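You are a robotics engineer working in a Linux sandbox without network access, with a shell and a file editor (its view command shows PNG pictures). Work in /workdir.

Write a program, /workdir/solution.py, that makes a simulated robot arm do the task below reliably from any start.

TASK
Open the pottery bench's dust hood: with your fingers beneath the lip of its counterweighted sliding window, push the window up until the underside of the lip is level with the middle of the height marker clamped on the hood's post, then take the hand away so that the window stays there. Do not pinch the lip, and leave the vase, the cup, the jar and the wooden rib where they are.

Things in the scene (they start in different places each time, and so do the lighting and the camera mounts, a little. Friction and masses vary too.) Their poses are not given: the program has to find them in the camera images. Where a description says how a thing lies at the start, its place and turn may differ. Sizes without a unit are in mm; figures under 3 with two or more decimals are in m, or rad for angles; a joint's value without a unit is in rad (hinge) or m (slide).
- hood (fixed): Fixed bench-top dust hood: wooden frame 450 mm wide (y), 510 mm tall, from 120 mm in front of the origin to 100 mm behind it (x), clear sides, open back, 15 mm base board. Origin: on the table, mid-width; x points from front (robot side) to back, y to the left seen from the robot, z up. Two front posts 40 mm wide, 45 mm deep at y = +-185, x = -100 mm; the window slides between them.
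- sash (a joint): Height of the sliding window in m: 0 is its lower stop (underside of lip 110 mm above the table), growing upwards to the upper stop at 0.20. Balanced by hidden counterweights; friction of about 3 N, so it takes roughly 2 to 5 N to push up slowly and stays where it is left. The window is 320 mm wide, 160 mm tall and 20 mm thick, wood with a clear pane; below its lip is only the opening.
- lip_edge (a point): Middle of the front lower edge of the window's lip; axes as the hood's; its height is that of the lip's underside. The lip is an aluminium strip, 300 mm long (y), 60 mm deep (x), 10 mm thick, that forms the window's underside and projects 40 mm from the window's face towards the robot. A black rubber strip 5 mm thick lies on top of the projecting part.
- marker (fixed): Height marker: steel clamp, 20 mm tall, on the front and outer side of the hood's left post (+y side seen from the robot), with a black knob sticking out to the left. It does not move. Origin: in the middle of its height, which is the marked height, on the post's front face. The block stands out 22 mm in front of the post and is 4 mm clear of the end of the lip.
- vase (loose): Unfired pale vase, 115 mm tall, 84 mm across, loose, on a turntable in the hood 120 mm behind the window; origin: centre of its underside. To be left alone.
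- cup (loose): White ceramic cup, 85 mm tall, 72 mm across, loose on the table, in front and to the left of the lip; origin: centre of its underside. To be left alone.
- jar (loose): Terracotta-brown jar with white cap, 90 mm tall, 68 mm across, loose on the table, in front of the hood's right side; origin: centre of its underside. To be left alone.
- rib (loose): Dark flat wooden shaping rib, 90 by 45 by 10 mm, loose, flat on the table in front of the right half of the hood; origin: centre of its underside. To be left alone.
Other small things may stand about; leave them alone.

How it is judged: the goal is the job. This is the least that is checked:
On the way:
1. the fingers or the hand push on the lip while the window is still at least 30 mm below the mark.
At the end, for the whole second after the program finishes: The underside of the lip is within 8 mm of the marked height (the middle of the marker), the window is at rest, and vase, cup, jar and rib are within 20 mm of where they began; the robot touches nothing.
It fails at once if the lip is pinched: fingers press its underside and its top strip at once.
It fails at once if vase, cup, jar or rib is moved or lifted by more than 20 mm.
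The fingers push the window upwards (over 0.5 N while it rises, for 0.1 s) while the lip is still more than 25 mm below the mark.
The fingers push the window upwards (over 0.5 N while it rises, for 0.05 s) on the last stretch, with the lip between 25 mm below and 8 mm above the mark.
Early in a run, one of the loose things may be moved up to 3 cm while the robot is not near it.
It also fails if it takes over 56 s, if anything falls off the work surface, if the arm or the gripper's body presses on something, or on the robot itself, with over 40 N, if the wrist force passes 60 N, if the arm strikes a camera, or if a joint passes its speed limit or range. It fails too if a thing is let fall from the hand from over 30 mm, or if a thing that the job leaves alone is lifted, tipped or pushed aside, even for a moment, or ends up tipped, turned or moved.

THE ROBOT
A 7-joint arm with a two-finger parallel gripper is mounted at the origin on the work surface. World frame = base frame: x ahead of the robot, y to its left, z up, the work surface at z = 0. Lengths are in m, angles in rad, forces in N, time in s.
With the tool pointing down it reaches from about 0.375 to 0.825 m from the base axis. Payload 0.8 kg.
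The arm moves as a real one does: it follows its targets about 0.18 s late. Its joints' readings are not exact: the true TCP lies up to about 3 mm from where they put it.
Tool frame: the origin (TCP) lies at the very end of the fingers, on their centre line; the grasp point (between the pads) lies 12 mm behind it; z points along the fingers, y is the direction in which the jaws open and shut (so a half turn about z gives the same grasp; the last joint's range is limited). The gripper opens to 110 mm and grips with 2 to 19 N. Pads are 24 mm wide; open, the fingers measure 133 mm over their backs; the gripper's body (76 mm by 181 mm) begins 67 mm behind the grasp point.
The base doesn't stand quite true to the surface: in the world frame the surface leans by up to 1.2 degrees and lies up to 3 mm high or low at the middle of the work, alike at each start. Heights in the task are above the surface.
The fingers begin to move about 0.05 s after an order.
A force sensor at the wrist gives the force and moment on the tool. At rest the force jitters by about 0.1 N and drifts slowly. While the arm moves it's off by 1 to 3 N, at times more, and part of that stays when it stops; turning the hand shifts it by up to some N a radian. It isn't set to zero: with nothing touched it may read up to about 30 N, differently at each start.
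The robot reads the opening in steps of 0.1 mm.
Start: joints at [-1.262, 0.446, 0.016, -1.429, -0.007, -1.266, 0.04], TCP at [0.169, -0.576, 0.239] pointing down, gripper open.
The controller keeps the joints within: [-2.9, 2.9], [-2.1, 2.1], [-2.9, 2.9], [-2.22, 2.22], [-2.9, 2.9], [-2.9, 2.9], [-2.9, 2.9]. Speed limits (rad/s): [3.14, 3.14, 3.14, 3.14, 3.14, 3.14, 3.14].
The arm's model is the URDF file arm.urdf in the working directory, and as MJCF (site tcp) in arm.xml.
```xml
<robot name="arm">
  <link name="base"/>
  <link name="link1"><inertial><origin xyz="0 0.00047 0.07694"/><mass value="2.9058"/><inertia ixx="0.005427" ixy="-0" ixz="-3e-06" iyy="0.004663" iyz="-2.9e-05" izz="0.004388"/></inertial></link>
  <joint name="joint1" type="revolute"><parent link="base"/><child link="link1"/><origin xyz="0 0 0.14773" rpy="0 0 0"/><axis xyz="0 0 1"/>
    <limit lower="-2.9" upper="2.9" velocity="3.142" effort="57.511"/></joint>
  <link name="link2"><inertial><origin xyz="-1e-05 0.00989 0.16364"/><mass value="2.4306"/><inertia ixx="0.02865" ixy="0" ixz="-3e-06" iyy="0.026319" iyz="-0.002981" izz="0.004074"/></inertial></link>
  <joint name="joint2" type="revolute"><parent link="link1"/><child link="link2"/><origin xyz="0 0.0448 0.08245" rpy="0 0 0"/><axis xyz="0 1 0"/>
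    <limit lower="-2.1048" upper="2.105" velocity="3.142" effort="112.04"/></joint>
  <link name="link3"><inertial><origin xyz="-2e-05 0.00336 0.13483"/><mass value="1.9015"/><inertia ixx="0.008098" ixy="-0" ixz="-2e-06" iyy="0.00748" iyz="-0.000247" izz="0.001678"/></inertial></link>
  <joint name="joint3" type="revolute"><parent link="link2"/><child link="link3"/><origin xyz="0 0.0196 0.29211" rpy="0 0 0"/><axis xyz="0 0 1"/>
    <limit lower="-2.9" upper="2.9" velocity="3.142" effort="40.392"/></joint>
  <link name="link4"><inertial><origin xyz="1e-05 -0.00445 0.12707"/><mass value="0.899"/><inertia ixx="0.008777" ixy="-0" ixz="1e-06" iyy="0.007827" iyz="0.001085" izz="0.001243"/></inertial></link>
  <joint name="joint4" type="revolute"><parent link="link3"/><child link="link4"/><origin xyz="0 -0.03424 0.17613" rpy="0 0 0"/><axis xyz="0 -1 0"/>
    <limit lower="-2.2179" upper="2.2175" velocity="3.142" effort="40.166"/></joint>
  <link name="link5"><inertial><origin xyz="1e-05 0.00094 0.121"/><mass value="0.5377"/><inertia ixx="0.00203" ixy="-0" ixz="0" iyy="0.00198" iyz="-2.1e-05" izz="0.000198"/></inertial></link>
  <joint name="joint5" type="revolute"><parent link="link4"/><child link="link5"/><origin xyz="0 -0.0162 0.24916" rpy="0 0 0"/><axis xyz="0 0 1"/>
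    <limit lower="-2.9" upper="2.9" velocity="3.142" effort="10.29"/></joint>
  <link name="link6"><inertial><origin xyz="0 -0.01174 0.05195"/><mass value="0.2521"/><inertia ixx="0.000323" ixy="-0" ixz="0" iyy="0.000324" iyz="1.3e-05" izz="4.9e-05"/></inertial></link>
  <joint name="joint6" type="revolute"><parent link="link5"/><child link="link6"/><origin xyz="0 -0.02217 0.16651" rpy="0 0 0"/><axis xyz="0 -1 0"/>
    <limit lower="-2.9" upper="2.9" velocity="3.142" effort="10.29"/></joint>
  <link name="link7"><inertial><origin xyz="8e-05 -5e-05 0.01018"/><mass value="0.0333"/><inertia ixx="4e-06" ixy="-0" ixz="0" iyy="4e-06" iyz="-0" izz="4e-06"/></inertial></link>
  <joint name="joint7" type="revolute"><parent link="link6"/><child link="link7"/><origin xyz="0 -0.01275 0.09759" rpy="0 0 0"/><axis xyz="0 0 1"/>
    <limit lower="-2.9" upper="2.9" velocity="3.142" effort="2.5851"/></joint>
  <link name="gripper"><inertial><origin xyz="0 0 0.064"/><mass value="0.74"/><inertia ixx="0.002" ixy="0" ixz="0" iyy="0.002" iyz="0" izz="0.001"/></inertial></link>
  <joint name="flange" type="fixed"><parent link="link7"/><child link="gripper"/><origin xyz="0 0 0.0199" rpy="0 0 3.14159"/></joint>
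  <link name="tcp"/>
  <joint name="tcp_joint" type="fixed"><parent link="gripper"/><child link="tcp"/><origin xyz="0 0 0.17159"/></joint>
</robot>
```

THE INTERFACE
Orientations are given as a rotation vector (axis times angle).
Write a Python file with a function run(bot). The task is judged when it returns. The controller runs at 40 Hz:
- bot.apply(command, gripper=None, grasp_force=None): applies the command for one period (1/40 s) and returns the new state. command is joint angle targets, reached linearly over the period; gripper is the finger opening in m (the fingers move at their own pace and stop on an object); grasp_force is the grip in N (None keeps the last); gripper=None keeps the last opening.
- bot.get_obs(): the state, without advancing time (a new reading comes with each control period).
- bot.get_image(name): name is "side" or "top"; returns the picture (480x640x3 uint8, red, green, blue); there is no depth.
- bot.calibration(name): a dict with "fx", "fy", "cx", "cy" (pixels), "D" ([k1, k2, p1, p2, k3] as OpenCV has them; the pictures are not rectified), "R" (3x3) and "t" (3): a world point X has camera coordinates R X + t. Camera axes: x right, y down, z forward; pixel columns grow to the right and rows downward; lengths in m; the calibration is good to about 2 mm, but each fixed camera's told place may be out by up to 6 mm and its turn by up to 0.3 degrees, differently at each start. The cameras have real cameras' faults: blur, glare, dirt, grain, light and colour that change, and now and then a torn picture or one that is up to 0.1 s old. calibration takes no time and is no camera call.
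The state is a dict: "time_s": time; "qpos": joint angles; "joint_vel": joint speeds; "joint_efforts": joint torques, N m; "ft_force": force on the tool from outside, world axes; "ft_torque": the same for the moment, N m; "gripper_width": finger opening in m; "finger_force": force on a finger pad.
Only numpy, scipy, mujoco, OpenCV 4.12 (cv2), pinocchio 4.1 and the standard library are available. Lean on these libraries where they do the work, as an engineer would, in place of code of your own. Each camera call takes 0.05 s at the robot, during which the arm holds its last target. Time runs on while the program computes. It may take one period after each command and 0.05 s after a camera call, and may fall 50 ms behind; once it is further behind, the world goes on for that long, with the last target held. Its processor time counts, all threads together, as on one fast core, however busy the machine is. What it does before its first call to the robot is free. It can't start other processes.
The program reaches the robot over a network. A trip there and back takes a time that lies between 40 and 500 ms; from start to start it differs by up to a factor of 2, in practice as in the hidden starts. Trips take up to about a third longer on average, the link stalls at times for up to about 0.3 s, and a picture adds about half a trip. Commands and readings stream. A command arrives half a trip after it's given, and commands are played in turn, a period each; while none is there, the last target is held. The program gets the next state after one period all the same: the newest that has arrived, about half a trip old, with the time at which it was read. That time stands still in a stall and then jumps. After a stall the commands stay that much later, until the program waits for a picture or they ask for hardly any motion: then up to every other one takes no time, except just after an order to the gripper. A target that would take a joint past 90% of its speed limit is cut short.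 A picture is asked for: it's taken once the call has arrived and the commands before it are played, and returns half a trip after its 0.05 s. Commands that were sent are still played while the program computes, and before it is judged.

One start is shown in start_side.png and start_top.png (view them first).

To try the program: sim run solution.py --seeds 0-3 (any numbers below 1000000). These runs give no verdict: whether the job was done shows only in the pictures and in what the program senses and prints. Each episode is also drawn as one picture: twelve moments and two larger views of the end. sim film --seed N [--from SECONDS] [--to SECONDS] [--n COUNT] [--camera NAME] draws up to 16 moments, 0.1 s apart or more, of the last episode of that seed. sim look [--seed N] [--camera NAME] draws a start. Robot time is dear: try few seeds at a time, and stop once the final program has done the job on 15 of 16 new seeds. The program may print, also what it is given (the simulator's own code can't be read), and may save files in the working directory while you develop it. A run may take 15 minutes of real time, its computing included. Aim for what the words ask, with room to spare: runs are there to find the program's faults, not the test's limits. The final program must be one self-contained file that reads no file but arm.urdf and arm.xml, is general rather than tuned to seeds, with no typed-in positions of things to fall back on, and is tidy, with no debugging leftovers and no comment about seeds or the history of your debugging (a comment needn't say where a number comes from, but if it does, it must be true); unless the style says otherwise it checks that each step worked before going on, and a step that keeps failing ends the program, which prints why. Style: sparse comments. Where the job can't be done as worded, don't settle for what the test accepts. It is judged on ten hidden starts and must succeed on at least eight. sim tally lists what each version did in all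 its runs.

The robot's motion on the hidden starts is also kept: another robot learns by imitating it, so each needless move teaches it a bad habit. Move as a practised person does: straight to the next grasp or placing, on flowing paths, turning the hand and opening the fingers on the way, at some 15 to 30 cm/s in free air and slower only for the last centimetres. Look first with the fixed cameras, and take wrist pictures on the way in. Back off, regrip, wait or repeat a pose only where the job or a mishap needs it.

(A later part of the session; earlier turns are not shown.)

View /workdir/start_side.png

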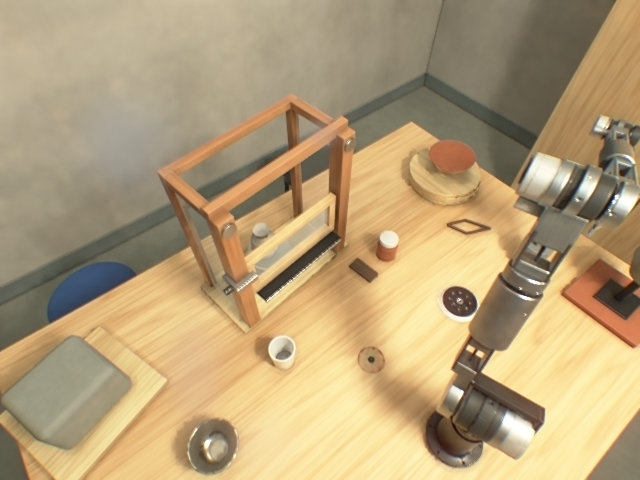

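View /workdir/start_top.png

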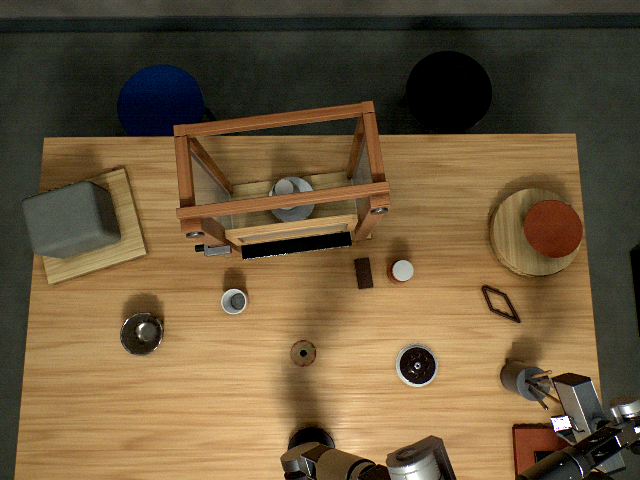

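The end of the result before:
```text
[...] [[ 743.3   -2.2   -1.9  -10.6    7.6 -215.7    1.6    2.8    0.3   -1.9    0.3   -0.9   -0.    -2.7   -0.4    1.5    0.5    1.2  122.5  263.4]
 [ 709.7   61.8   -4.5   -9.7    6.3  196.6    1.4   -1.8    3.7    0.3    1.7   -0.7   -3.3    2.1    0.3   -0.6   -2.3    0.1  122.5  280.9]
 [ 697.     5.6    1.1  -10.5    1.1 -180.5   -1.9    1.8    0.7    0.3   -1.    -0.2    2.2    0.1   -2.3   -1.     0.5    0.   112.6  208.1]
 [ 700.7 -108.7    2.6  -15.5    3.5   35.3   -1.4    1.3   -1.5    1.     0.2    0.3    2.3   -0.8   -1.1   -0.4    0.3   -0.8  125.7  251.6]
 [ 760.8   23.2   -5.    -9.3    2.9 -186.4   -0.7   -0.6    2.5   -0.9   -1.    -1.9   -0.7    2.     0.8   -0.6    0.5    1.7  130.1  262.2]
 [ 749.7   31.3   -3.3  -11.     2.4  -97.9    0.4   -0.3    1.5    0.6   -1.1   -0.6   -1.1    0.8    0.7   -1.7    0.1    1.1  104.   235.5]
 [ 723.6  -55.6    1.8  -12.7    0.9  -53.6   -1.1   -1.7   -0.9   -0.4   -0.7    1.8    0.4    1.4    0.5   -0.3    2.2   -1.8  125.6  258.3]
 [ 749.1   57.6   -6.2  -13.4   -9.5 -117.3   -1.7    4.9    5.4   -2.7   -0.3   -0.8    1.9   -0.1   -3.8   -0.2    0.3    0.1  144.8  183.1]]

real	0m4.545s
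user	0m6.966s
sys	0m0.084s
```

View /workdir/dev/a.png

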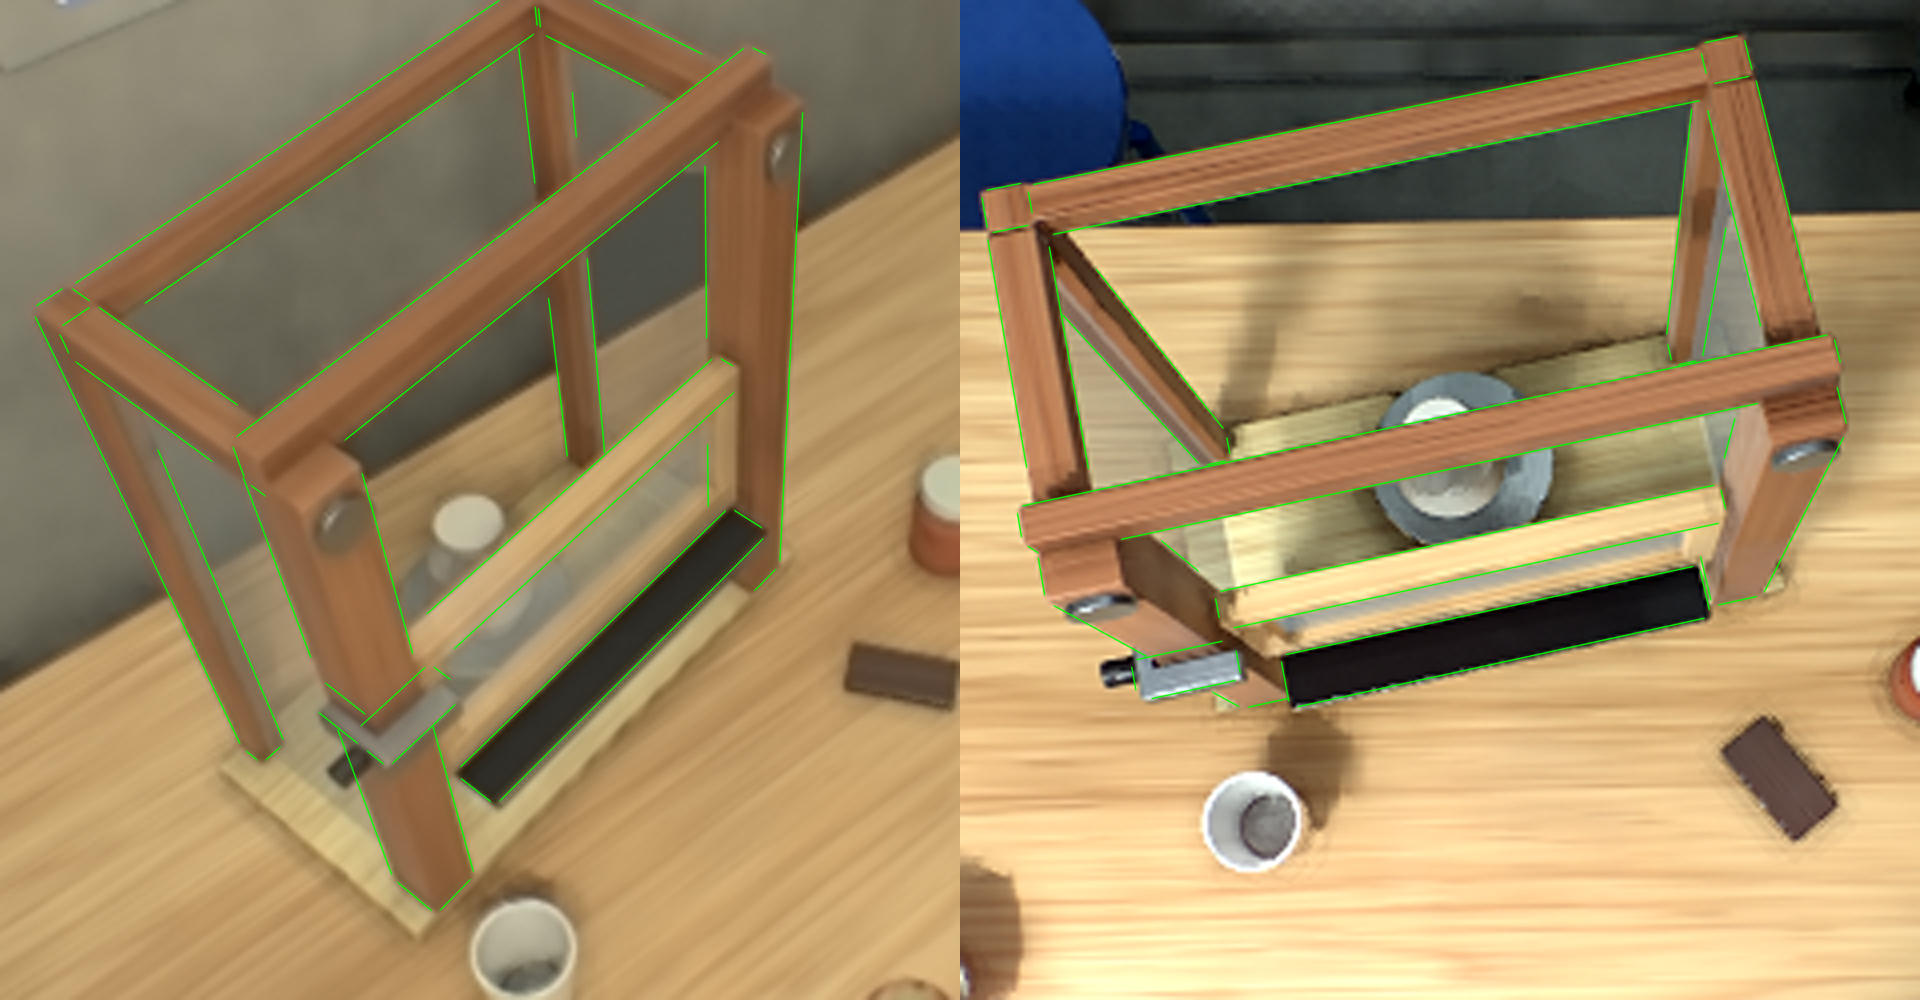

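```bash
cd /workdir; cat > dev/ik0.py <<'E'
import numpy as np,pinocchio as pin
from scipy.optimize import minimize
np.set_printoptions(precision=2,suppress=True,linewidth=170)
m=pin.buildModelFromUrdf('arm.urdf');d=m.createData();F=m.getFrameId('tcp')
def fk(q): pin.framesForwardKinematics(m,d,q);return d.oMf[F].translation.copy(),d.oMf[F].rotation.copy(),d.oMi[4].translation.copy()
lim=np.array([2.9,2.1,2.9,2.22,2.9,2.9,2.9])-.05
rng=np.random.default_rng(0)
for x in(.55,.59,.63):
 for ez in(.55,.45,.3):
  for psi in(0,15,30):
    best=None
    for t in range(12):
        q0=np.array([0,.4,0,-2,0,0,0])+rng.normal(size=7)*[.7,.3,.7,.1,1,.6,.3]
        def ineq(q):
            p,R,e=fk(q);a=np.arctan2(R[1,2],R[0,2]);return [e[2]-ez,np.radians(psi+.1)-a,np.radians(psi+.1)+a,-R[2,2]]
        r=minimize(lambda q:np.arctan2(-fk(q)[1][2,2],fk(q)[1][0,2]),q0,method='SLSQP',bounds=list(zip(-lim,lim)),constraints=[dict(type='eq',fun=lambda q:fk(q)[0]-[x,0,.09]),dict(type='ineq',fun=ineq)])
        if r.success and(best is None or r.fun<best.fun):best=r
    print(x,ez,psi,round(np.degrees(best.fun)),best.x,fk(best.x)[2])
E
python3 dev/ik0.py; python3 -c "
import cv2,pickle,numpy as np
D=[pickle.load(open(f'dev/cap_{k}.pkl','rb')) for k in (2,5)]
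o=[np.mean(D[1]['top'],0)[320:480,480:640,::-1],np.mean(D[0]['side'],0)[120:280,480:640,::-1]]
cv2.imwrite('dev/b.png',cv2.resize(np.hstack(o),None,fx=5,fy=5,interpolation=cv2.INTER_CUBIC))"
```

View /workdir/dev/b.png

```text
0.55 0.55 0 43 [ 0.83  0.89 -1.17 -2.17  2.23 -0.79  0.12] [0.19 0.29 0.55]
0.55 0.55 15 40 [ 0.63  0.89 -1.12 -2.17  2.18 -1.1   0.25] [0.25 0.24 0.55]
0.55 0.55 30 31 [ 1.03  0.87 -0.77 -2.17  0.97  0.48 -0.  ] [0.14 0.31 0.55]
0.55 0.45 0 42 [ 0.9   1.16 -1.38 -2.17  2.25 -1.03 -0.17] [0.21 0.36 0.45]
0.55 0.45 15 40 [ 0.71  1.15 -1.33 -2.17  2.26 -1.35 -0.24] [0.28 0.31 0.45]
0.55 0.45 30 24 [ 0.35  1.15 -1.07 -2.17  2.35 -1.8  -0.06] [0.37 0.19 0.45]
0.55 0.3 0 42 [ 0.91  1.23 -1.42 -2.17  2.25 -1.09  0.4 ] [0.22 0.38 0.42]
0.55 0.3 15 40 [ 0.71  1.17 -1.34 -2.17  2.26 -1.36 -0.23] [0.28 0.32 0.45]
0.55 0.3 30 24 [ 0.39  1.23 -1.14 -2.17  2.41 -1.87 -0.39] [0.38 0.21 0.42]
0.59 0.55 0 34 [ 0.72  0.88 -1.04 -2.17  2.52 -0.84 -0.31] [0.23 0.26 0.55]
0.59 0.55 15 39 [ 0.69  0.64 -0.58 -2.17  0.36  0.4   0.11] [0.18 0.2  0.62]
0.59 0.55 30 11 [ 0.5   0.83 -0.1  -2.17  0.98  1.26 -0.58] [0.29 0.19 0.55]
0.59 0.45 0 33 [ 0.84  1.15 -1.26 -2.17  2.53 -1.04  0.35] [0.24 0.35 0.45]
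0.59 0.45 15 28 [ 0.61  1.15 -1.18 -2.17  2.51 -1.43  0.23] [0.31 0.28 0.45]
0.59 0.45 30 0 [ 0.84  1.11 -0.49 -2.09  1.08  1.18 -0.18] [0.25 0.33 0.45]
0.59 0.3 0 32 [ 0.88  1.4  -1.43 -2.17  2.55 -1.2   0.02] [0.24 0.39 0.35]
0.59 0.3 15 28 [ 1.08  1.49 -1.44 -2.17  2.65 -0.84 -0.12] [0.17 0.44 0.3 ]
0.59 0.3 30 0 [ 0.3   1.38 -0.95 -2.1   2.81 -2.14  0.05] [0.42 0.18 0.35]
0.63 0.55 0 24 [ 0.56  0.87 -0.83 -2.17  2.81 -0.97  0.28] [0.27 0.22 0.55]
0.63 0.55 15 15 [ 0.13  0.86 -0.52 -2.17  2.58 -1.35 -0.46] [0.33 0.08 0.55]
0.63 0.55 30 10 [ 0.25  0.81  0.09 -2.17  0.76  1.35  0.51] [0.32 0.11 0.55]
0.63 0.45 0 21 [ 2.46 -1.01 -1.88 -2.17  0.55  1.16  0.02] [ 0.27 -0.32  0.45]
0.63 0.45 15 0 [ 0.67  1.12 -0.47 -2.14  0.66  1.35  0.29] [0.3  0.28 0.45]
0.63 0.45 30 0 [ 0.8   1.12 -0.51 -1.99  1.08  1.13  0.16] [0.26 0.32 0.45]
0.63 0.3 0 19 [ 2.3  -1.35 -1.62 -2.17  0.45  1.28  0.03] [ 0.26 -0.39  0.3 ]
0.63 0.3 15 0 [ 0.96  1.47 -0.87 -2.11  0.68  1.12  0.16] [0.23 0.4  0.3 ]
0.63 0.3 30 0 [ 0.18  1.08 -0.54 -2.17  2.85 -1.75 -0.25] [0.39 0.11 0.47]
[ WARN:0@0.029] global loadsave.cpp:1063 imwrite_ Unsupported depth image for selected encoder is fallbacked to CV_8U.
```

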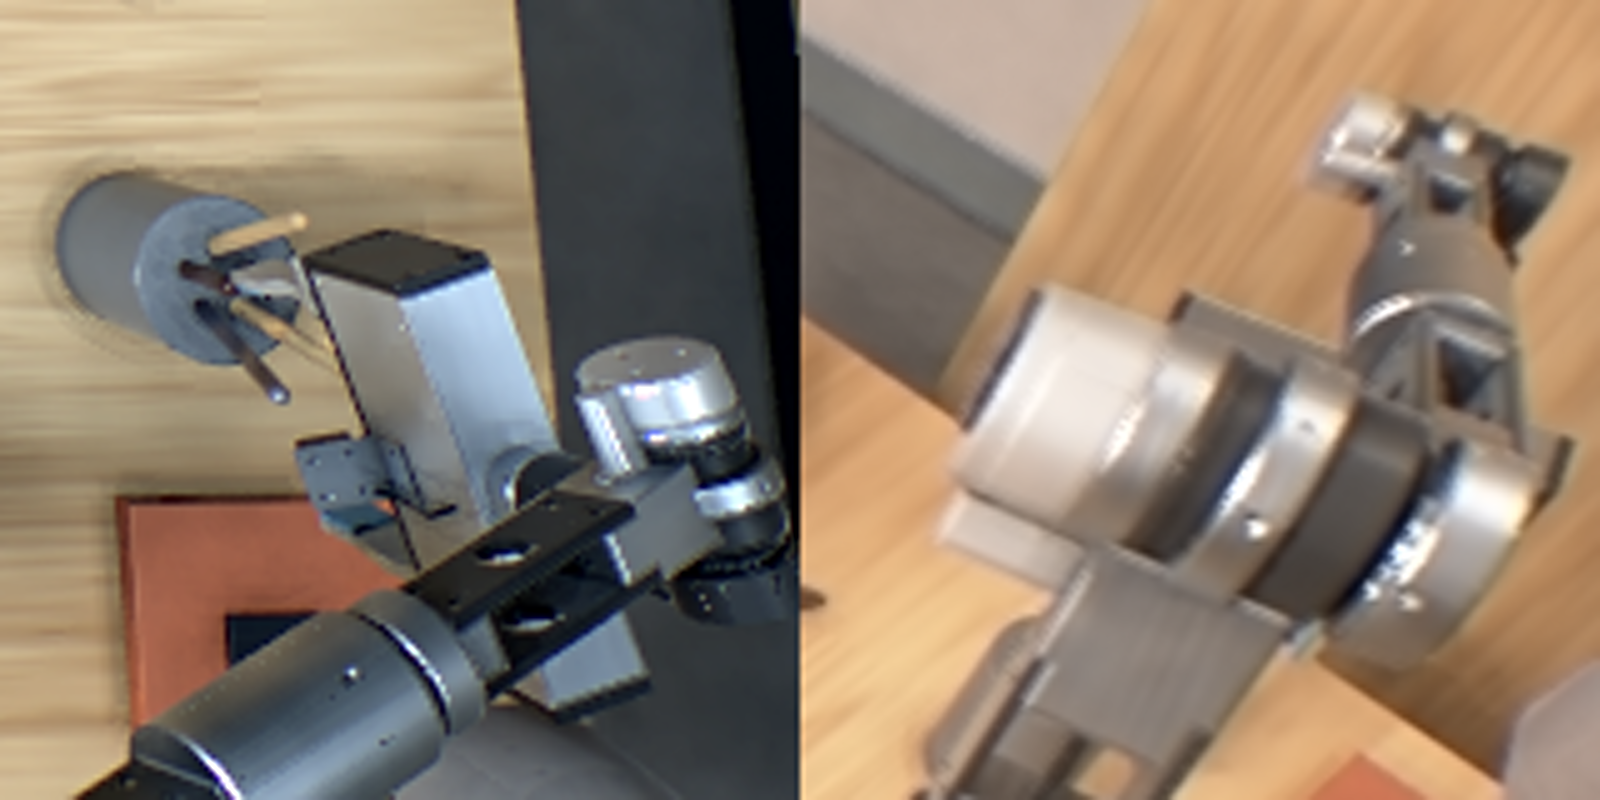

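```bash
cd /workdir; cat > dev/ik1.py <<'E'
import numpy as np,pinocchio as pin
from scipy.spatial.transform import Rotation as Ro
np.set_printoptions(precision=2,suppress=True,linewidth=170)
m=pin.buildModelFromUrdf('arm.urdf');d=m.createData();F=m.getFrameId('tcp')
def fk(q): pin.framesForwardKinematics(m,d,q);return d.oMf[F].translation.copy(),d.oMf[F].rotation.copy(),d.oMi[4].translation.copy()
q0=np.array([-1.262,0.446,0.016,-1.429,-0.007,-1.266,0.04]);print(fk(q0))
def ik(p,R,q):
    q=np.array(q,float);fr=[0,1,3,4,5,6]
    for i in range(60):
        a,B,_=fk(q);e=np.r_[p-a,pin.log3(R@B.T)]
        J=pin.computeFrameJacobian(m,d,q,F,pin.LOCAL_WORLD_ALIGNED)[:,fr]
        s=np.linalg.solve(J.T@J+1e-5*np.eye(6),J.T@e);q[fr]+=s/max(1,abs(s).max()/.3)
    return q
def ori(yaw,p):return Ro.from_euler('ZYZ',[yaw,90+p,0],degrees=True).as_matrix()
if __name__=='__main__':
 print(ori(-72,90))
 for q3 in(-.5,-.8,-1.):
  for x,y,yaw in((.55,0,0),(.55,-.11,12),(.55,-.11,-12),(.55,.1,12),(.55,.1,-12),(.59,0,0),(.63,0,0)):
    for p in range(30,70,2):
        q=ik([x,y,.075],ori(yaw,p),[.6,.8,q3,-2,-.8,.7,0])
        if q[3]>-2.16:break
    print(q3,x,y,yaw,p,q,ik([x,y,.27],ori(yaw,p),q),fk(q)[2])
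 q=ik([.52,-.1,.14],ori(0,46),[.6,.8,-.8,-2,-.8,.7,0])
 for s in np.linspace(0,1,11):
    p,R,e=fk(q0+(q-q0)*s);print(p,R[:,2],R[:,1])
E
python3 dev/ik1.py
```

```text
(array([ 0.17, -0.58,  0.24]), array([[ 0.28, -0.96,  0.  ],
       [-0.96, -0.28, -0.  ],
       [ 0.  , -0.  , -1.  ]]), array([ 0.09, -0.18,  0.65]))
[[-0.31  0.95  0.  ]
 [ 0.95  0.31 -0.  ]
 [-0.    0.   -1.  ]]
-0.5 0.55 0 0 64 [ 0.34  0.47 -0.5  -2.13 -2.03  0.27 -1.09] [ 0.34  0.16 -0.5  -1.85 -2.93  0.71 -0.26] [0.18 0.1  0.65]
-0.5 0.55 -0.11 12 58 [ 0.03  0.51 -0.5  -2.14 -1.6   0.52 -1.96] [ 0.01  0.18 -0.5  -1.9  -2.48  0.73 -1.1 ] [0.21 0.04 0.65]
-0.5 0.55 -0.11 -12 62 [ 0.16  0.49 -0.5  -2.13 -1.86  0.25 -1.24] [ 0.15  0.17 -0.5  -1.85 -2.92  0.66 -0.26] [0.2  0.07 0.65]
-0.5 0.55 0.1 12 62 [ 0.53  0.49 -0.5  -2.14 -1.82  0.27 -1.32] [ 0.51  0.17 -0.5  -1.86 -2.88  0.66 -0.34] [0.16 0.13 0.65]
-0.5 0.55 0.1 -12 42 [ 0.85  0.59 -0.5  -2.15  0.88  0.32 -3.36] [ 0.78  0.13 -0.5  -1.99  2.27  0.42 -5.07] [0.14 0.21 0.63]
-0.5 0.59 0 0 54 [ 0.42  0.55 -0.5  -2.15 -1.    0.25 -2.02] [ 0.34  0.18 -0.5  -1.91 -2.78  0.47 -0.4 ] [0.2  0.12 0.64]
-0.5 0.63 0 0 40 [ 0.45  0.66 -0.5  -2.15 -0.32  0.52 -2.6 ] [ 0.41  0.23 -0.5  -2.06 -1.6   0.13 -1.51] [0.23 0.15 0.61]
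-0.8 0.55 0 0 60 [ 0.62  0.61 -0.8  -2.16 -1.47  0.41 -1.52] [ 0.62  0.2  -0.8  -1.89 -2.77  0.62 -0.39] [0.18 0.18 0.63]
-0.8 0.55 -0.11 12 54 [ 0.26  0.67 -0.8  -2.15 -1.35  0.76 -2.1 ] [ 0.27  0.24 -0.8  -1.94 -2.23  0.72 -1.3 ] [0.25 0.11 0.61]
-0.8 0.55 -0.11 -12 58 [ 0.43  0.63 -0.8  -2.15 -1.35  0.41 -1.61] [ 0.42  0.22 -0.8  -1.89 -2.73  0.57 -0.4 ] [0.22 0.14 0.62]
-0.8 0.55 0.1 12 58 [ 0.8   0.63 -0.8  -2.16 -1.35  0.43 -1.66] [ 0.78  0.21 -0.8  -1.9  -2.69  0.58 -0.49] [0.15 0.21 0.62]
-0.8 0.55 0.1 -12 46 [ 1.07  0.75 -0.8  -2.15  0.06  0.18 -2.41] [ 1.14  0.23 -0.8  -2.03 -0.72 -0.39 -1.92] [0.11 0.28 0.59]
-0.8 0.59 0 0 50 [ 0.65  0.71 -0.8  -2.16 -0.89  0.49 -1.99] [ 0.62  0.24 -0.8  -1.96 -2.46  0.39 -0.66] [0.2  0.21 0.6 ]
-0.8 0.63 0 0 38 [ 0.67  0.86 -0.8  -2.15 -0.46  0.7  -2.27] [ 0.68  0.33 -0.8  -2.05 -1.25  0.22 -1.77] [0.24 0.24 0.56]
-1.0 0.55 0 0 60 [ 0.75  0.75 -1.   -2.14 -1.42  0.58 -1.5 ] [ 0.78  0.27 -1.   -1.88 -2.62  0.64 -0.5 ] [0.19 0.24 0.59]
-1.0 0.55 -0.11 12 52 [ 0.38  0.83 -1.   -2.16 -1.23  0.97 -2.11] [ 0.42  0.31 -1.   -1.95 -2.05  0.77 -1.43] [0.29 0.16 0.57]
-1.0 0.55 -0.11 -12 58 [ 0.56  0.78 -1.   -2.14 -1.32  0.58 -1.55] [ 0.58  0.29 -1.   -1.89 -2.57  0.59 -0.52] [0.24 0.2  0.58]
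-1.0 0.55 0.1 12 58 [ 0.92  0.77 -1.   -2.14 -1.32  0.61 -1.6 ] [ 0.94  0.28 -1.   -1.89 -2.53  0.6  -0.6 ] [0.15 0.27 0.58]
-1.0 0.55 0.1 -12 52 [ 1.11  0.84 -1.   -2.16 -1.07  0.29 -1.3 ] [ 1.11  0.29 -1.   -1.88 -3.16  0.48  0.44] [0.1  0.31 0.57]
-1.0 0.59 0 0 50 [ 0.76  0.87 -1.   -2.15 -0.97  0.66 -1.81] [ 0.78  0.32 -1.   -1.95 -2.25  0.43 -0.81] [0.21 0.27 0.55]
-1.0 0.63 0 0 36 [ 0.78  1.06 -1.   -2.15 -0.49  0.88 -2.05] [ 0.83  0.44 -1.   -2.05 -1.1   0.34 -1.83] [0.25 0.31 0.48]
[ 0.17 -0.58  0.24] [ 0. -0. -1.] [-0.96 -0.28 -0.  ]
[ 0.2  -0.58  0.22] [-0.08 -0.14 -0.99] [-0.79 -0.59  0.14]
[ 0.24 -0.58  0.2 ] [-0.1  -0.29 -0.95] [-0.49 -0.82  0.3 ]
[ 0.29 -0.57  0.19] [-0.07 -0.42 -0.9 ] [-0.1  -0.9   0.43]
[ 0.34 -0.55  0.19] [ 0.01 -0.52 -0.85] [ 0.31 -0.81  0.5 ]
[ 0.39 -0.51  0.18] [ 0.14 -0.58 -0.8 ] [ 0.66 -0.54  0.51]
[ 0.45 -0.46  0.18] [ 0.29 -0.58 -0.76] [ 0.87 -0.16  0.46]
[ 0.49 -0.38  0.17] [ 0.44 -0.52 -0.73] [0.9  0.27 0.36]
[ 0.52 -0.3   0.16] [ 0.57 -0.39 -0.72] [0.73 0.65 0.23]
[ 0.53 -0.2   0.15] [ 0.66 -0.21 -0.72] [0.4  0.91 0.11]
[ 0.52 -0.1   0.14] [ 0.69  0.   -0.72] [-0.  1.  0.]
```

```bash
cd /workdir; sed -i 's/\[yaw,90+p,0\]/[yaw,90+p,180]/' dev/ik1.py; cat > dev/ik2.py <<'E'
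from ik1 import *
for seed in([.6,.8,-.6,-2,2.2,-.7,-2],[.6,.8,-.9,-2,2.2,-.7,-2],[.6,.8,-1.1,-2,2.2,-.7,-2],[-.5,.8,.6,-2,1,.7,-1]):
  for x,y,yaw in((.55,0,0),(.55,-.11,12),(.55,-.11,-12),(.55,.1,12),(.55,.1,-12),(.59,0,0),(.63,0,0),(.63,.1,-12)):
    for p in range(30,70,2):
        q=ik([x,y,.075],ori(yaw,p),seed)
        if q[3]>-2.16:break
    print(x,y,yaw,p,q,ik([x,y,.27],ori(yaw,p),q),fk(q)[2])
q=ik([.53,-.1,.14],ori(0,48),[.6,.8,-1,-2,2.2,-.7,-2]);print(q)
for s in np.linspace(0,1,11):
    p,R,e=fk(q0+(q-q0)*s);print(p,R[:,2],R[:,1])
E
python3 dev/ik2.py
```

```text
(array([ 0.17, -0.58,  0.24]), array([[ 0.28, -0.96,  0.  ],
       [-0.96, -0.28, -0.  ],
       [ 0.  , -0.  , -1.  ]]), array([ 0.09, -0.18,  0.65]))
0.55 0 0 50 [ 0.43  0.51 -0.6  -2.14  2.06 -0.32 -1.98] [ 0.64  0.11 -0.6  -2.01  0.05 -0.35  0.03] [0.18 0.12 0.65]
0.55 -0.11 12 38 [-0.02  0.63 -0.6  -2.15  2.04 -0.91 -2.43] [ 0.11  0.17 -0.6  -1.99  1.3  -0.62 -1.64] [0.26 0.03 0.62]
0.55 -0.11 -12 48 [ 0.23  0.53 -0.6  -2.14  2.21 -0.35 -2.11] [ 0.44  0.13 -0.6  -2.01  0.05 -0.3   0.04] [0.21 0.08 0.64]
0.55 0.1 12 48 [ 0.59  0.53 -0.6  -2.14  2.15 -0.38 -2.1 ] [ 0.8   0.12 -0.6  -2.    0.18 -0.31 -0.13] [0.16 0.15 0.64]
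0.55 0.1 -12 52 [ 0.75  0.54 -0.6  -2.07  2.49  0.03 -1.98] [ 0.79  0.17 -0.6  -1.9   2.8   0.52 -2.46] [0.14 0.18 0.64]
0.59 0 0 42 [ 0.4   0.59 -0.6  -2.14  2.46 -0.49 -2.35] [ 0.61  0.18 -0.6  -2.    0.34 -0.16 -0.25] [0.21 0.13 0.63]
0.63 0 0 30 [ 0.38  0.73 -0.6  -2.16  2.77 -0.79 -2.57] [ 0.45  0.26 -0.6  -2.01  2.23 -0.24 -2.18] [0.26 0.14 0.59]
0.63 0.1 -12 30 [ 0.75  0.76 -0.6  -2.13  3.5  -0.57 -2.84] [ 0.82  0.33 -0.6  -2.07  4.24 -0.32 -3.82] [0.2  0.24 0.58]
0.55 0 0 46 [ 0.66  0.68 -0.9  -2.16  2.2  -0.55 -1.98] [ 0.92  0.17 -0.9  -2.01  0.3  -0.26 -0.18] [0.19 0.2  0.61]
0.55 -0.11 12 34 [ 0.18  0.85 -0.9  -2.15  2.17 -1.21 -2.37] [ 0.32  0.27 -0.9  -2.01  1.56 -0.75 -1.84] [0.32 0.1  0.56]
0.55 -0.11 -12 44 [ 0.46  0.7  -0.9  -2.15  2.28 -0.58 -2.03] [ 0.71  0.2  -0.9  -2.01  0.41 -0.22 -0.26] [0.23 0.16 0.6 ]
0.55 0.1 12 44 [ 0.81  0.7  -0.9  -2.16  2.25 -0.62 -2.05] [ 1.06  0.19 -0.9  -2.    0.57 -0.25 -0.47] [0.16 0.23 0.6 ]
0.55 0.1 -12 44 [ 1.01  0.72 -0.9  -2.13  2.72 -0.21 -2.03] [ 1.11  0.23 -0.9  -1.95  2.64  0.36 -2.24] [0.12 0.27 0.6 ]
0.59 0 0 38 [ 0.63  0.78 -0.9  -2.15  2.47 -0.71 -2.17] [ 0.82  0.27 -0.9  -1.97  1.19 -0.19 -1.05] [0.23 0.22 0.58]
0.63 0 0 30 [ 0.61  0.9  -0.9  -2.12  2.68 -0.87 -2.25] [ 0.7   0.37 -0.9  -1.98  2.09 -0.32 -1.94] [0.26 0.24 0.54]
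0.63 0.1 -12 30 [ 0.97  0.93 -0.9  -2.08  3.2  -0.47 -2.36] [ 1.04  0.44 -0.9  -2.03  4.03 -0.19 -3.53] [0.17 0.32 0.53]
0.55 0 0 46 [ 0.79  0.85 -1.1  -2.14  2.15 -0.71 -1.79] [ 1.06  0.27 -1.1  -1.98  0.66 -0.32 -0.48] [0.2  0.27 0.56]
0.55 -0.11 12 32 [ 0.29  1.05 -1.1  -2.16  2.28 -1.45 -2.26] [ 0.44  0.39 -1.1  -2.01  1.7  -0.89 -1.91] [0.36 0.16 0.49]
0.55 -0.11 -12 44 [ 0.59  0.87 -1.1  -2.14  2.22 -0.73 -1.82] [ 0.84  0.3  -1.1  -1.97  0.8  -0.29 -0.61] [0.25 0.23 0.55]
0.55 0.1 12 44 [ 0.94  0.87 -1.1  -2.14  2.21 -0.77 -1.86] [ 1.19  0.29 -1.1  -1.97  0.89 -0.32 -0.75] [0.16 0.3  0.55]
0.55 0.1 -12 38 [ 1.18  0.94 -1.1  -2.16  2.66 -0.37 -1.77] [ 1.3   0.32 -1.1  -1.99  2.49  0.24 -2.01] [0.09 0.35 0.53]
0.59 0 0 36 [ 0.76  0.98 -1.1  -2.15  2.48 -0.88 -1.98] [ 0.93  0.37 -1.1  -1.98  1.58 -0.3  -1.39] [0.24 0.29 0.52]
0.63 0 0 30 [ 0.74  1.08 -1.1  -2.1   2.64 -0.96 -2.  ] [ 0.84  0.48 -1.1  -1.96  2.04 -0.43 -1.79] [0.26 0.31 0.48]
0.63 0.1 -12 30 [ 1.09  1.1  -1.1  -2.04  2.88 -0.46 -1.88] [ 1.14  0.54 -1.1  -1.97  3.27 -0.06 -2.7 ] [0.14 0.38 0.47]
0.55 0 0 64 [-0.59  0.37  0.6  -2.15  2.48  0.28 -2.61] [-0.68  0.01  0.6  -1.98  3.19  0.7  -3.25] [ 0.17 -0.07  0.66]
0.55 -0.11 12 64 [-0.9   0.41  0.6  -2.14  3.22  0.27 -3.81] [-0.96  0.08  0.6  -1.94  3.43  0.77 -3.89] [ 0.16 -0.14  0.65]
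0.55 -0.11 -12 60 [-0.77  0.37  0.6  -2.15  2.22  0.23 -2.33] [-0.88  0.01  0.6  -2.01  3.2   0.6  -3.25] [ 0.16 -0.11  0.66]
0.55 0.1 12 62 [-0.42  0.38  0.6  -2.15  2.43  0.24 -2.6 ] [-0.51  0.02  0.6  -1.99  3.22  0.65 -3.31] [ 0.19 -0.04  0.66]
0.55 0.1 -12 56 [-0.21  0.39  0.6  -2.15  1.76  0.5  -1.43] [-0.35  0.01  0.6  -1.99  2.7   0.64 -2.39] [ 0.2  -0.01  0.66]
0.59 0 0 54 [-0.53  0.41  0.6  -2.14  1.66  0.2  -1.78] [-0.68  0.04  0.6  -2.03  3.2   0.45 -3.27] [ 0.19 -0.07  0.65]
0.63 0 0 46 [-0.47  0.47  0.6  -2.14  0.91  0.3  -1.01] [-0.65  0.1   0.6  -2.04  3.14  0.25 -3.21] [ 0.22 -0.07  0.64]
0.63 0.1 -12 36 [-0.12  0.57  0.6  -2.15  1.03  0.81 -0.76] [-0.22  0.15  0.6  -2.01  1.78  0.53 -1.51] [0.27 0.   0.61]
[ 0.5   0.54 -1.   -2.09  1.7  -0.61 -1.72]
[ 0.17 -0.58  0.24] [ 0. -0. -1.] [-0.96 -0.28 -0.  ]
[ 0.25 -0.53  0.21] [ 0.1   0.05 -0.99] [-0.88 -0.46 -0.11]
[ 0.32 -0.47  0.18] [ 0.2   0.09 -0.98] [-0.77 -0.6  -0.21]
[ 0.39 -0.41  0.17] [ 0.28  0.13 -0.95] [-0.64 -0.71 -0.28]
[ 0.43 -0.35  0.15] [ 0.35  0.15 -0.92] [-0.51 -0.79 -0.33]
[ 0.47 -0.3   0.14] [ 0.42  0.16 -0.89] [-0.39 -0.86 -0.34]
[ 0.5  -0.25  0.14] [ 0.48  0.16 -0.87] [-0.28 -0.91 -0.32]
[ 0.52 -0.2   0.13] [ 0.53  0.14 -0.84] [-0.18 -0.95 -0.27]
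[ 0.53 -0.16  0.13] [ 0.58  0.1  -0.81] [-0.1  -0.98 -0.2 ]
[ 0.53 -0.13  0.13] [ 0.63  0.05 -0.78] [-0.04 -0.99 -0.1 ]
[ 0.53 -0.1   0.14] [ 0.67 -0.   -0.74] [-0. -1.  0.]
```

```bash
cd /workdir; python3 -c "
import sys;sys.path.insert(0,'dev')
from ik1 import *
q=ik([.62,0,.85],ori(0,0),[0,-.5,0,-1.7,0,-.3,0]);print(q,fk(q))
for s in np.linspace(0,1,6):print(fk(q0+(q-q0)*s)[0])
open('dev/hand.py','w').write(f'''
import numpy as np,pickle
def run(bot):
    q=bot.get_obs()['qpos'];out=[]
    for r in (0,1.57):
        g=np.array({q.round(3).tolist()});g[6]+=r
        for s in np.linspace(0,1,100):bot.apply(q+(g-q)*s*s*(3-2*s),0.0,5)
        for i in range(20):o=bot.apply(g)
        q=g;out.append((o,bot.get_image('top'),bot.get_image('side')));print(o['qpos']-g)
    pickle.dump((out,bot.calibration('top')),open('dev/hand.pkl','wb'))
''')"; sim run dev/hand.py --seeds 1; python3 -c "
import sys;sys.path.insert(0,'dev')
from ik1 import fk
from vis import *
out,c=pickle.load(open('dev/hand.pkl','rb'));v=View(c);o=[]
for ob,t,s in out:
    p,R,_=fk(ob['qpos']);u=v.proj(p).astype(int)-(110,20);u=u.clip(0)
    a=cv2.resize(t[u[1]:u[1]+220,u[0]:u[0]+220,::-1],None,fx=4,fy=4,interpolation=cv2.INTER_CUBIC)
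    ax=R[:,0] if len(o) else R[:,1]
    for l in range(0,90,10):
      for w in(-.012,0,.012):
        cv2.circle(a,tuple(((v.proj(p-R[:,2]*l/1000+ax*w)-u+.5)*4).astype(int)),2,(0,255,0),-1)
    o.append(np.vstack([a,cv2.resize(s[...,::-1],(880,660))]))
cv2.imwrite('dev/a.png',np.hstack(o))"
```

View /workdir/dev/a.png

```text
(array([ 0.17, -0.58,  0.24]), array([[ 0.28, -0.96,  0.  ],
       [-0.96, -0.28, -0.  ],
       [ 0.  , -0.  , -1.  ]]), array([ 0.09, -0.18,  0.65]))
[ 0.06 -0.12  0.   -1.32 -0.17 -0.37  0.16] (array([0.62, 0.  , 0.85]), array([[-0., -0.,  1.],
       [ 0., -1.,  0.],
       [ 1.,  0.,  0.]]), array([-0.06,  0.03,  0.7 ]))
[ 0.17 -0.58  0.24]
[ 0.33 -0.56  0.33]
[ 0.49 -0.48  0.44]
[ 0.61 -0.35  0.57]
[ 0.65 -0.17  0.71]
[ 0.62 -0.    0.85]
seed 1: ran (8.07 s)
  peaks (forces smoothed over 0.04 s; joint_speed as a share of its limit): {'wrist_N': 0.83, 'joint_speed': 0.3}
  printed:
    [-7.52138252e-04  6.59955799e-04  4.96451170e-06 -8.27019022e-04
      1.19415433e-04 -3.64119793e-04 -9.43238627e-05]
    [ 1.34850040e-05 -9.36160171e-05 -3.93526838e-05  5.21366478e-04
      3.30189139e-05  9.64832573e-05 -1.82855876e-04]
seed 1 drawn, picture: /workdir/pics/film_9_1.png
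1 run
(array([ 0.17, -0.58,  0.24]), array([[ 0.28, -0.96,  0.  ],
       [-0.96, -0.28, -0.  ],
       [ 0.  , -0.  , -1.  ]]), array([ 0.09, -0.18,  0.65]))
```

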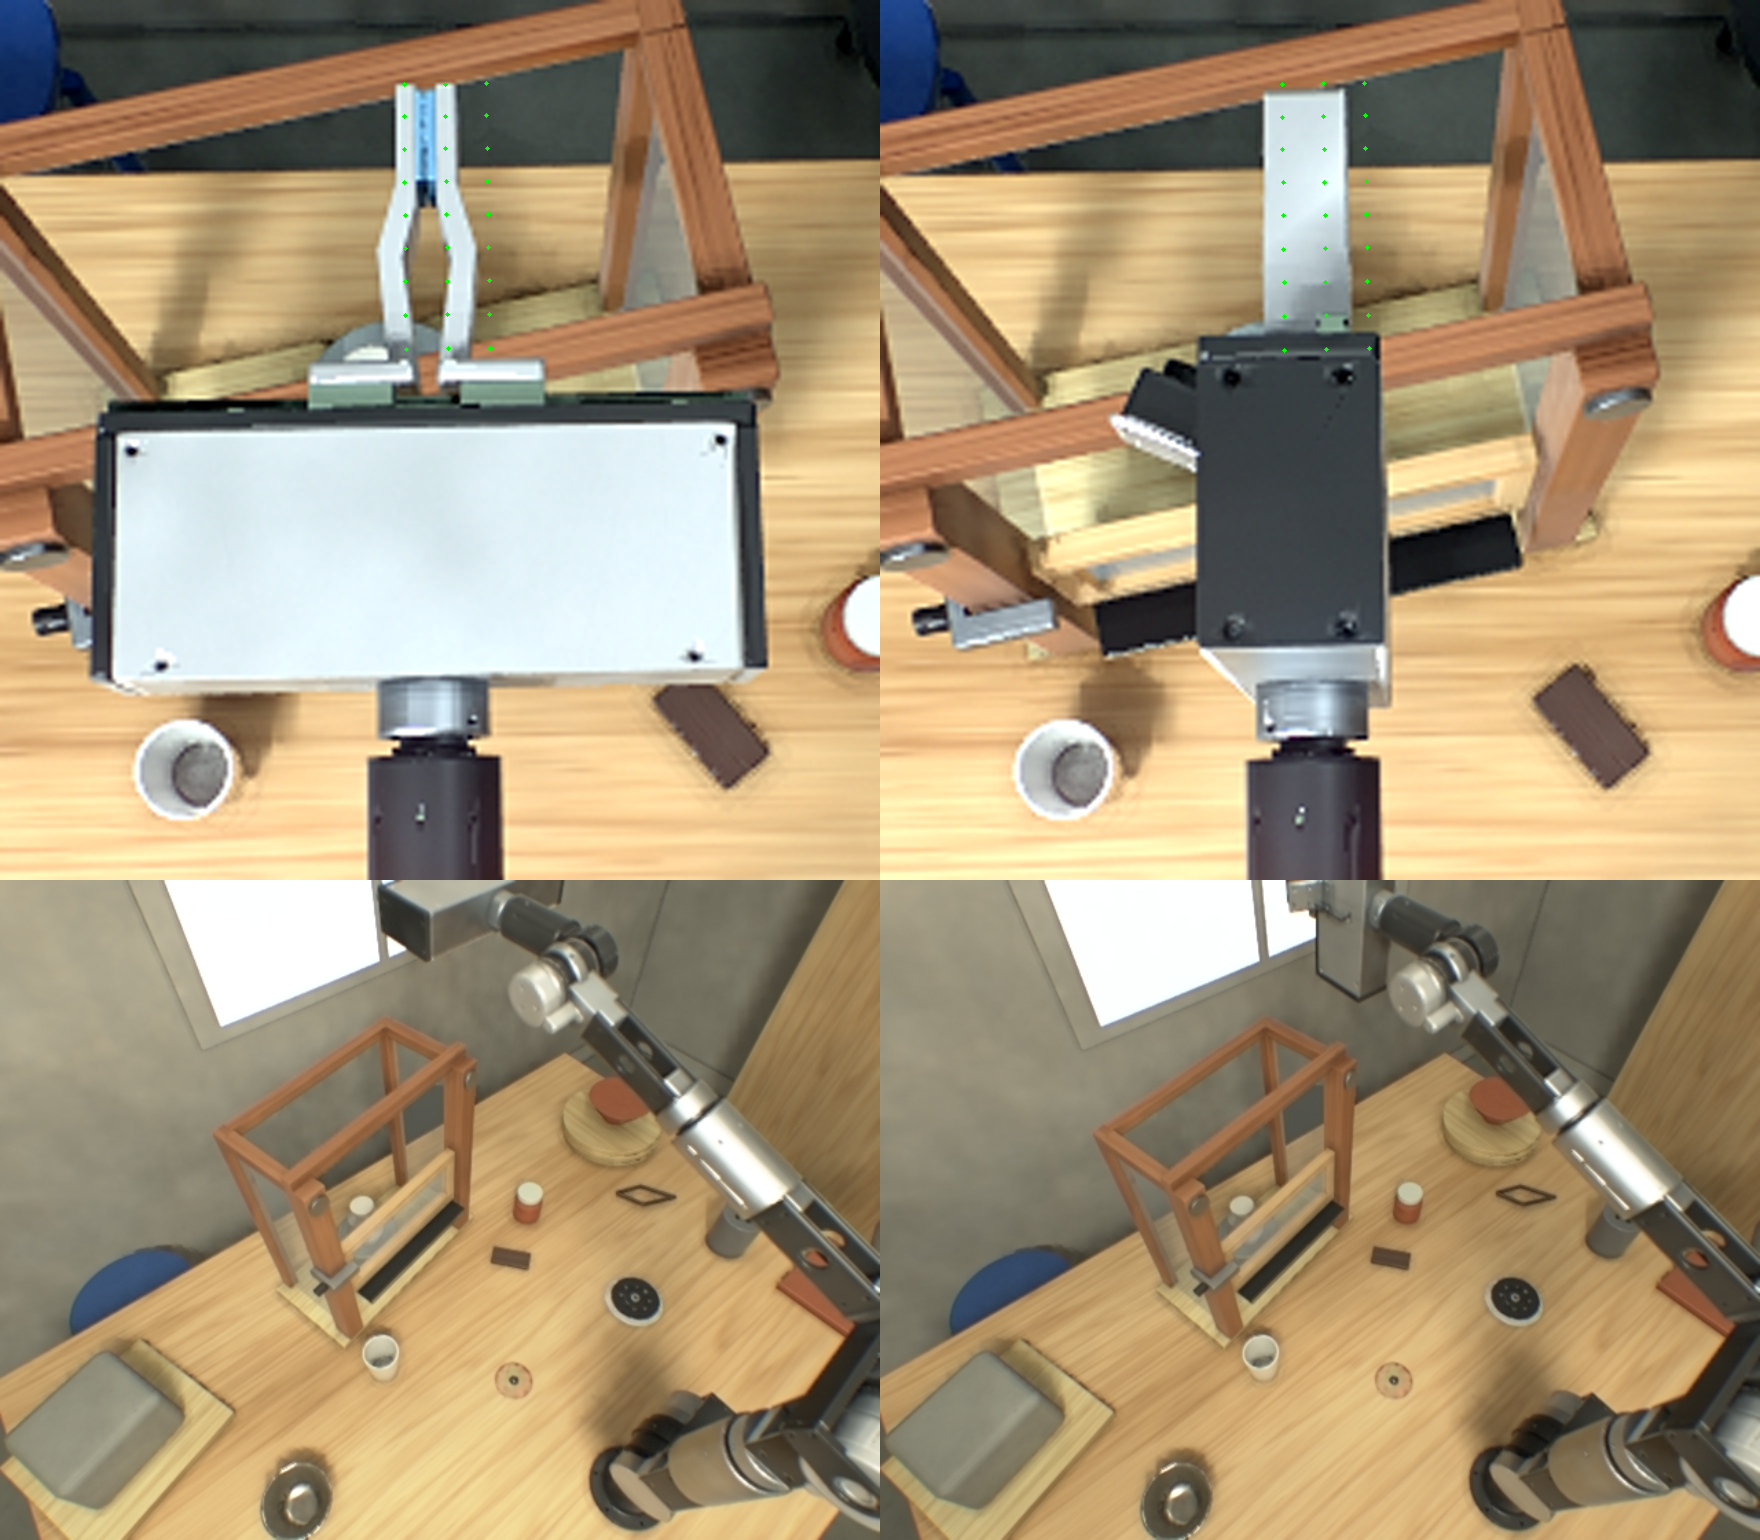

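```bash
cd /workdir; cat > dev/t2.py <<'E'
from vis import *
g,P=pickle.load(open('dev/ba.pkl','rb'));o=[]
for k,p in enumerate(P):
    d=load(k);v=views(d,p)[0]
    y=np.arange(260,-180,-1)/1000;z=np.arange(380,0,-.5)/1000
    X=np.stack(np.broadcast_arrays(-.1225,y[None],z[:,None]),-1)
    o.append(cv2.remap(d['im'][0],v.proj(X).astype('f4'),None,cv2.INTER_CUBIC)[...,::-1].clip(0,255).astype('u1'))
cv2.imwrite('dev/a.png',np.vstack([np.hstack(o[:4]),np.hstack(o[4:])]))
E
python3 dev/t2.py
```

View /workdir/dev/a.png

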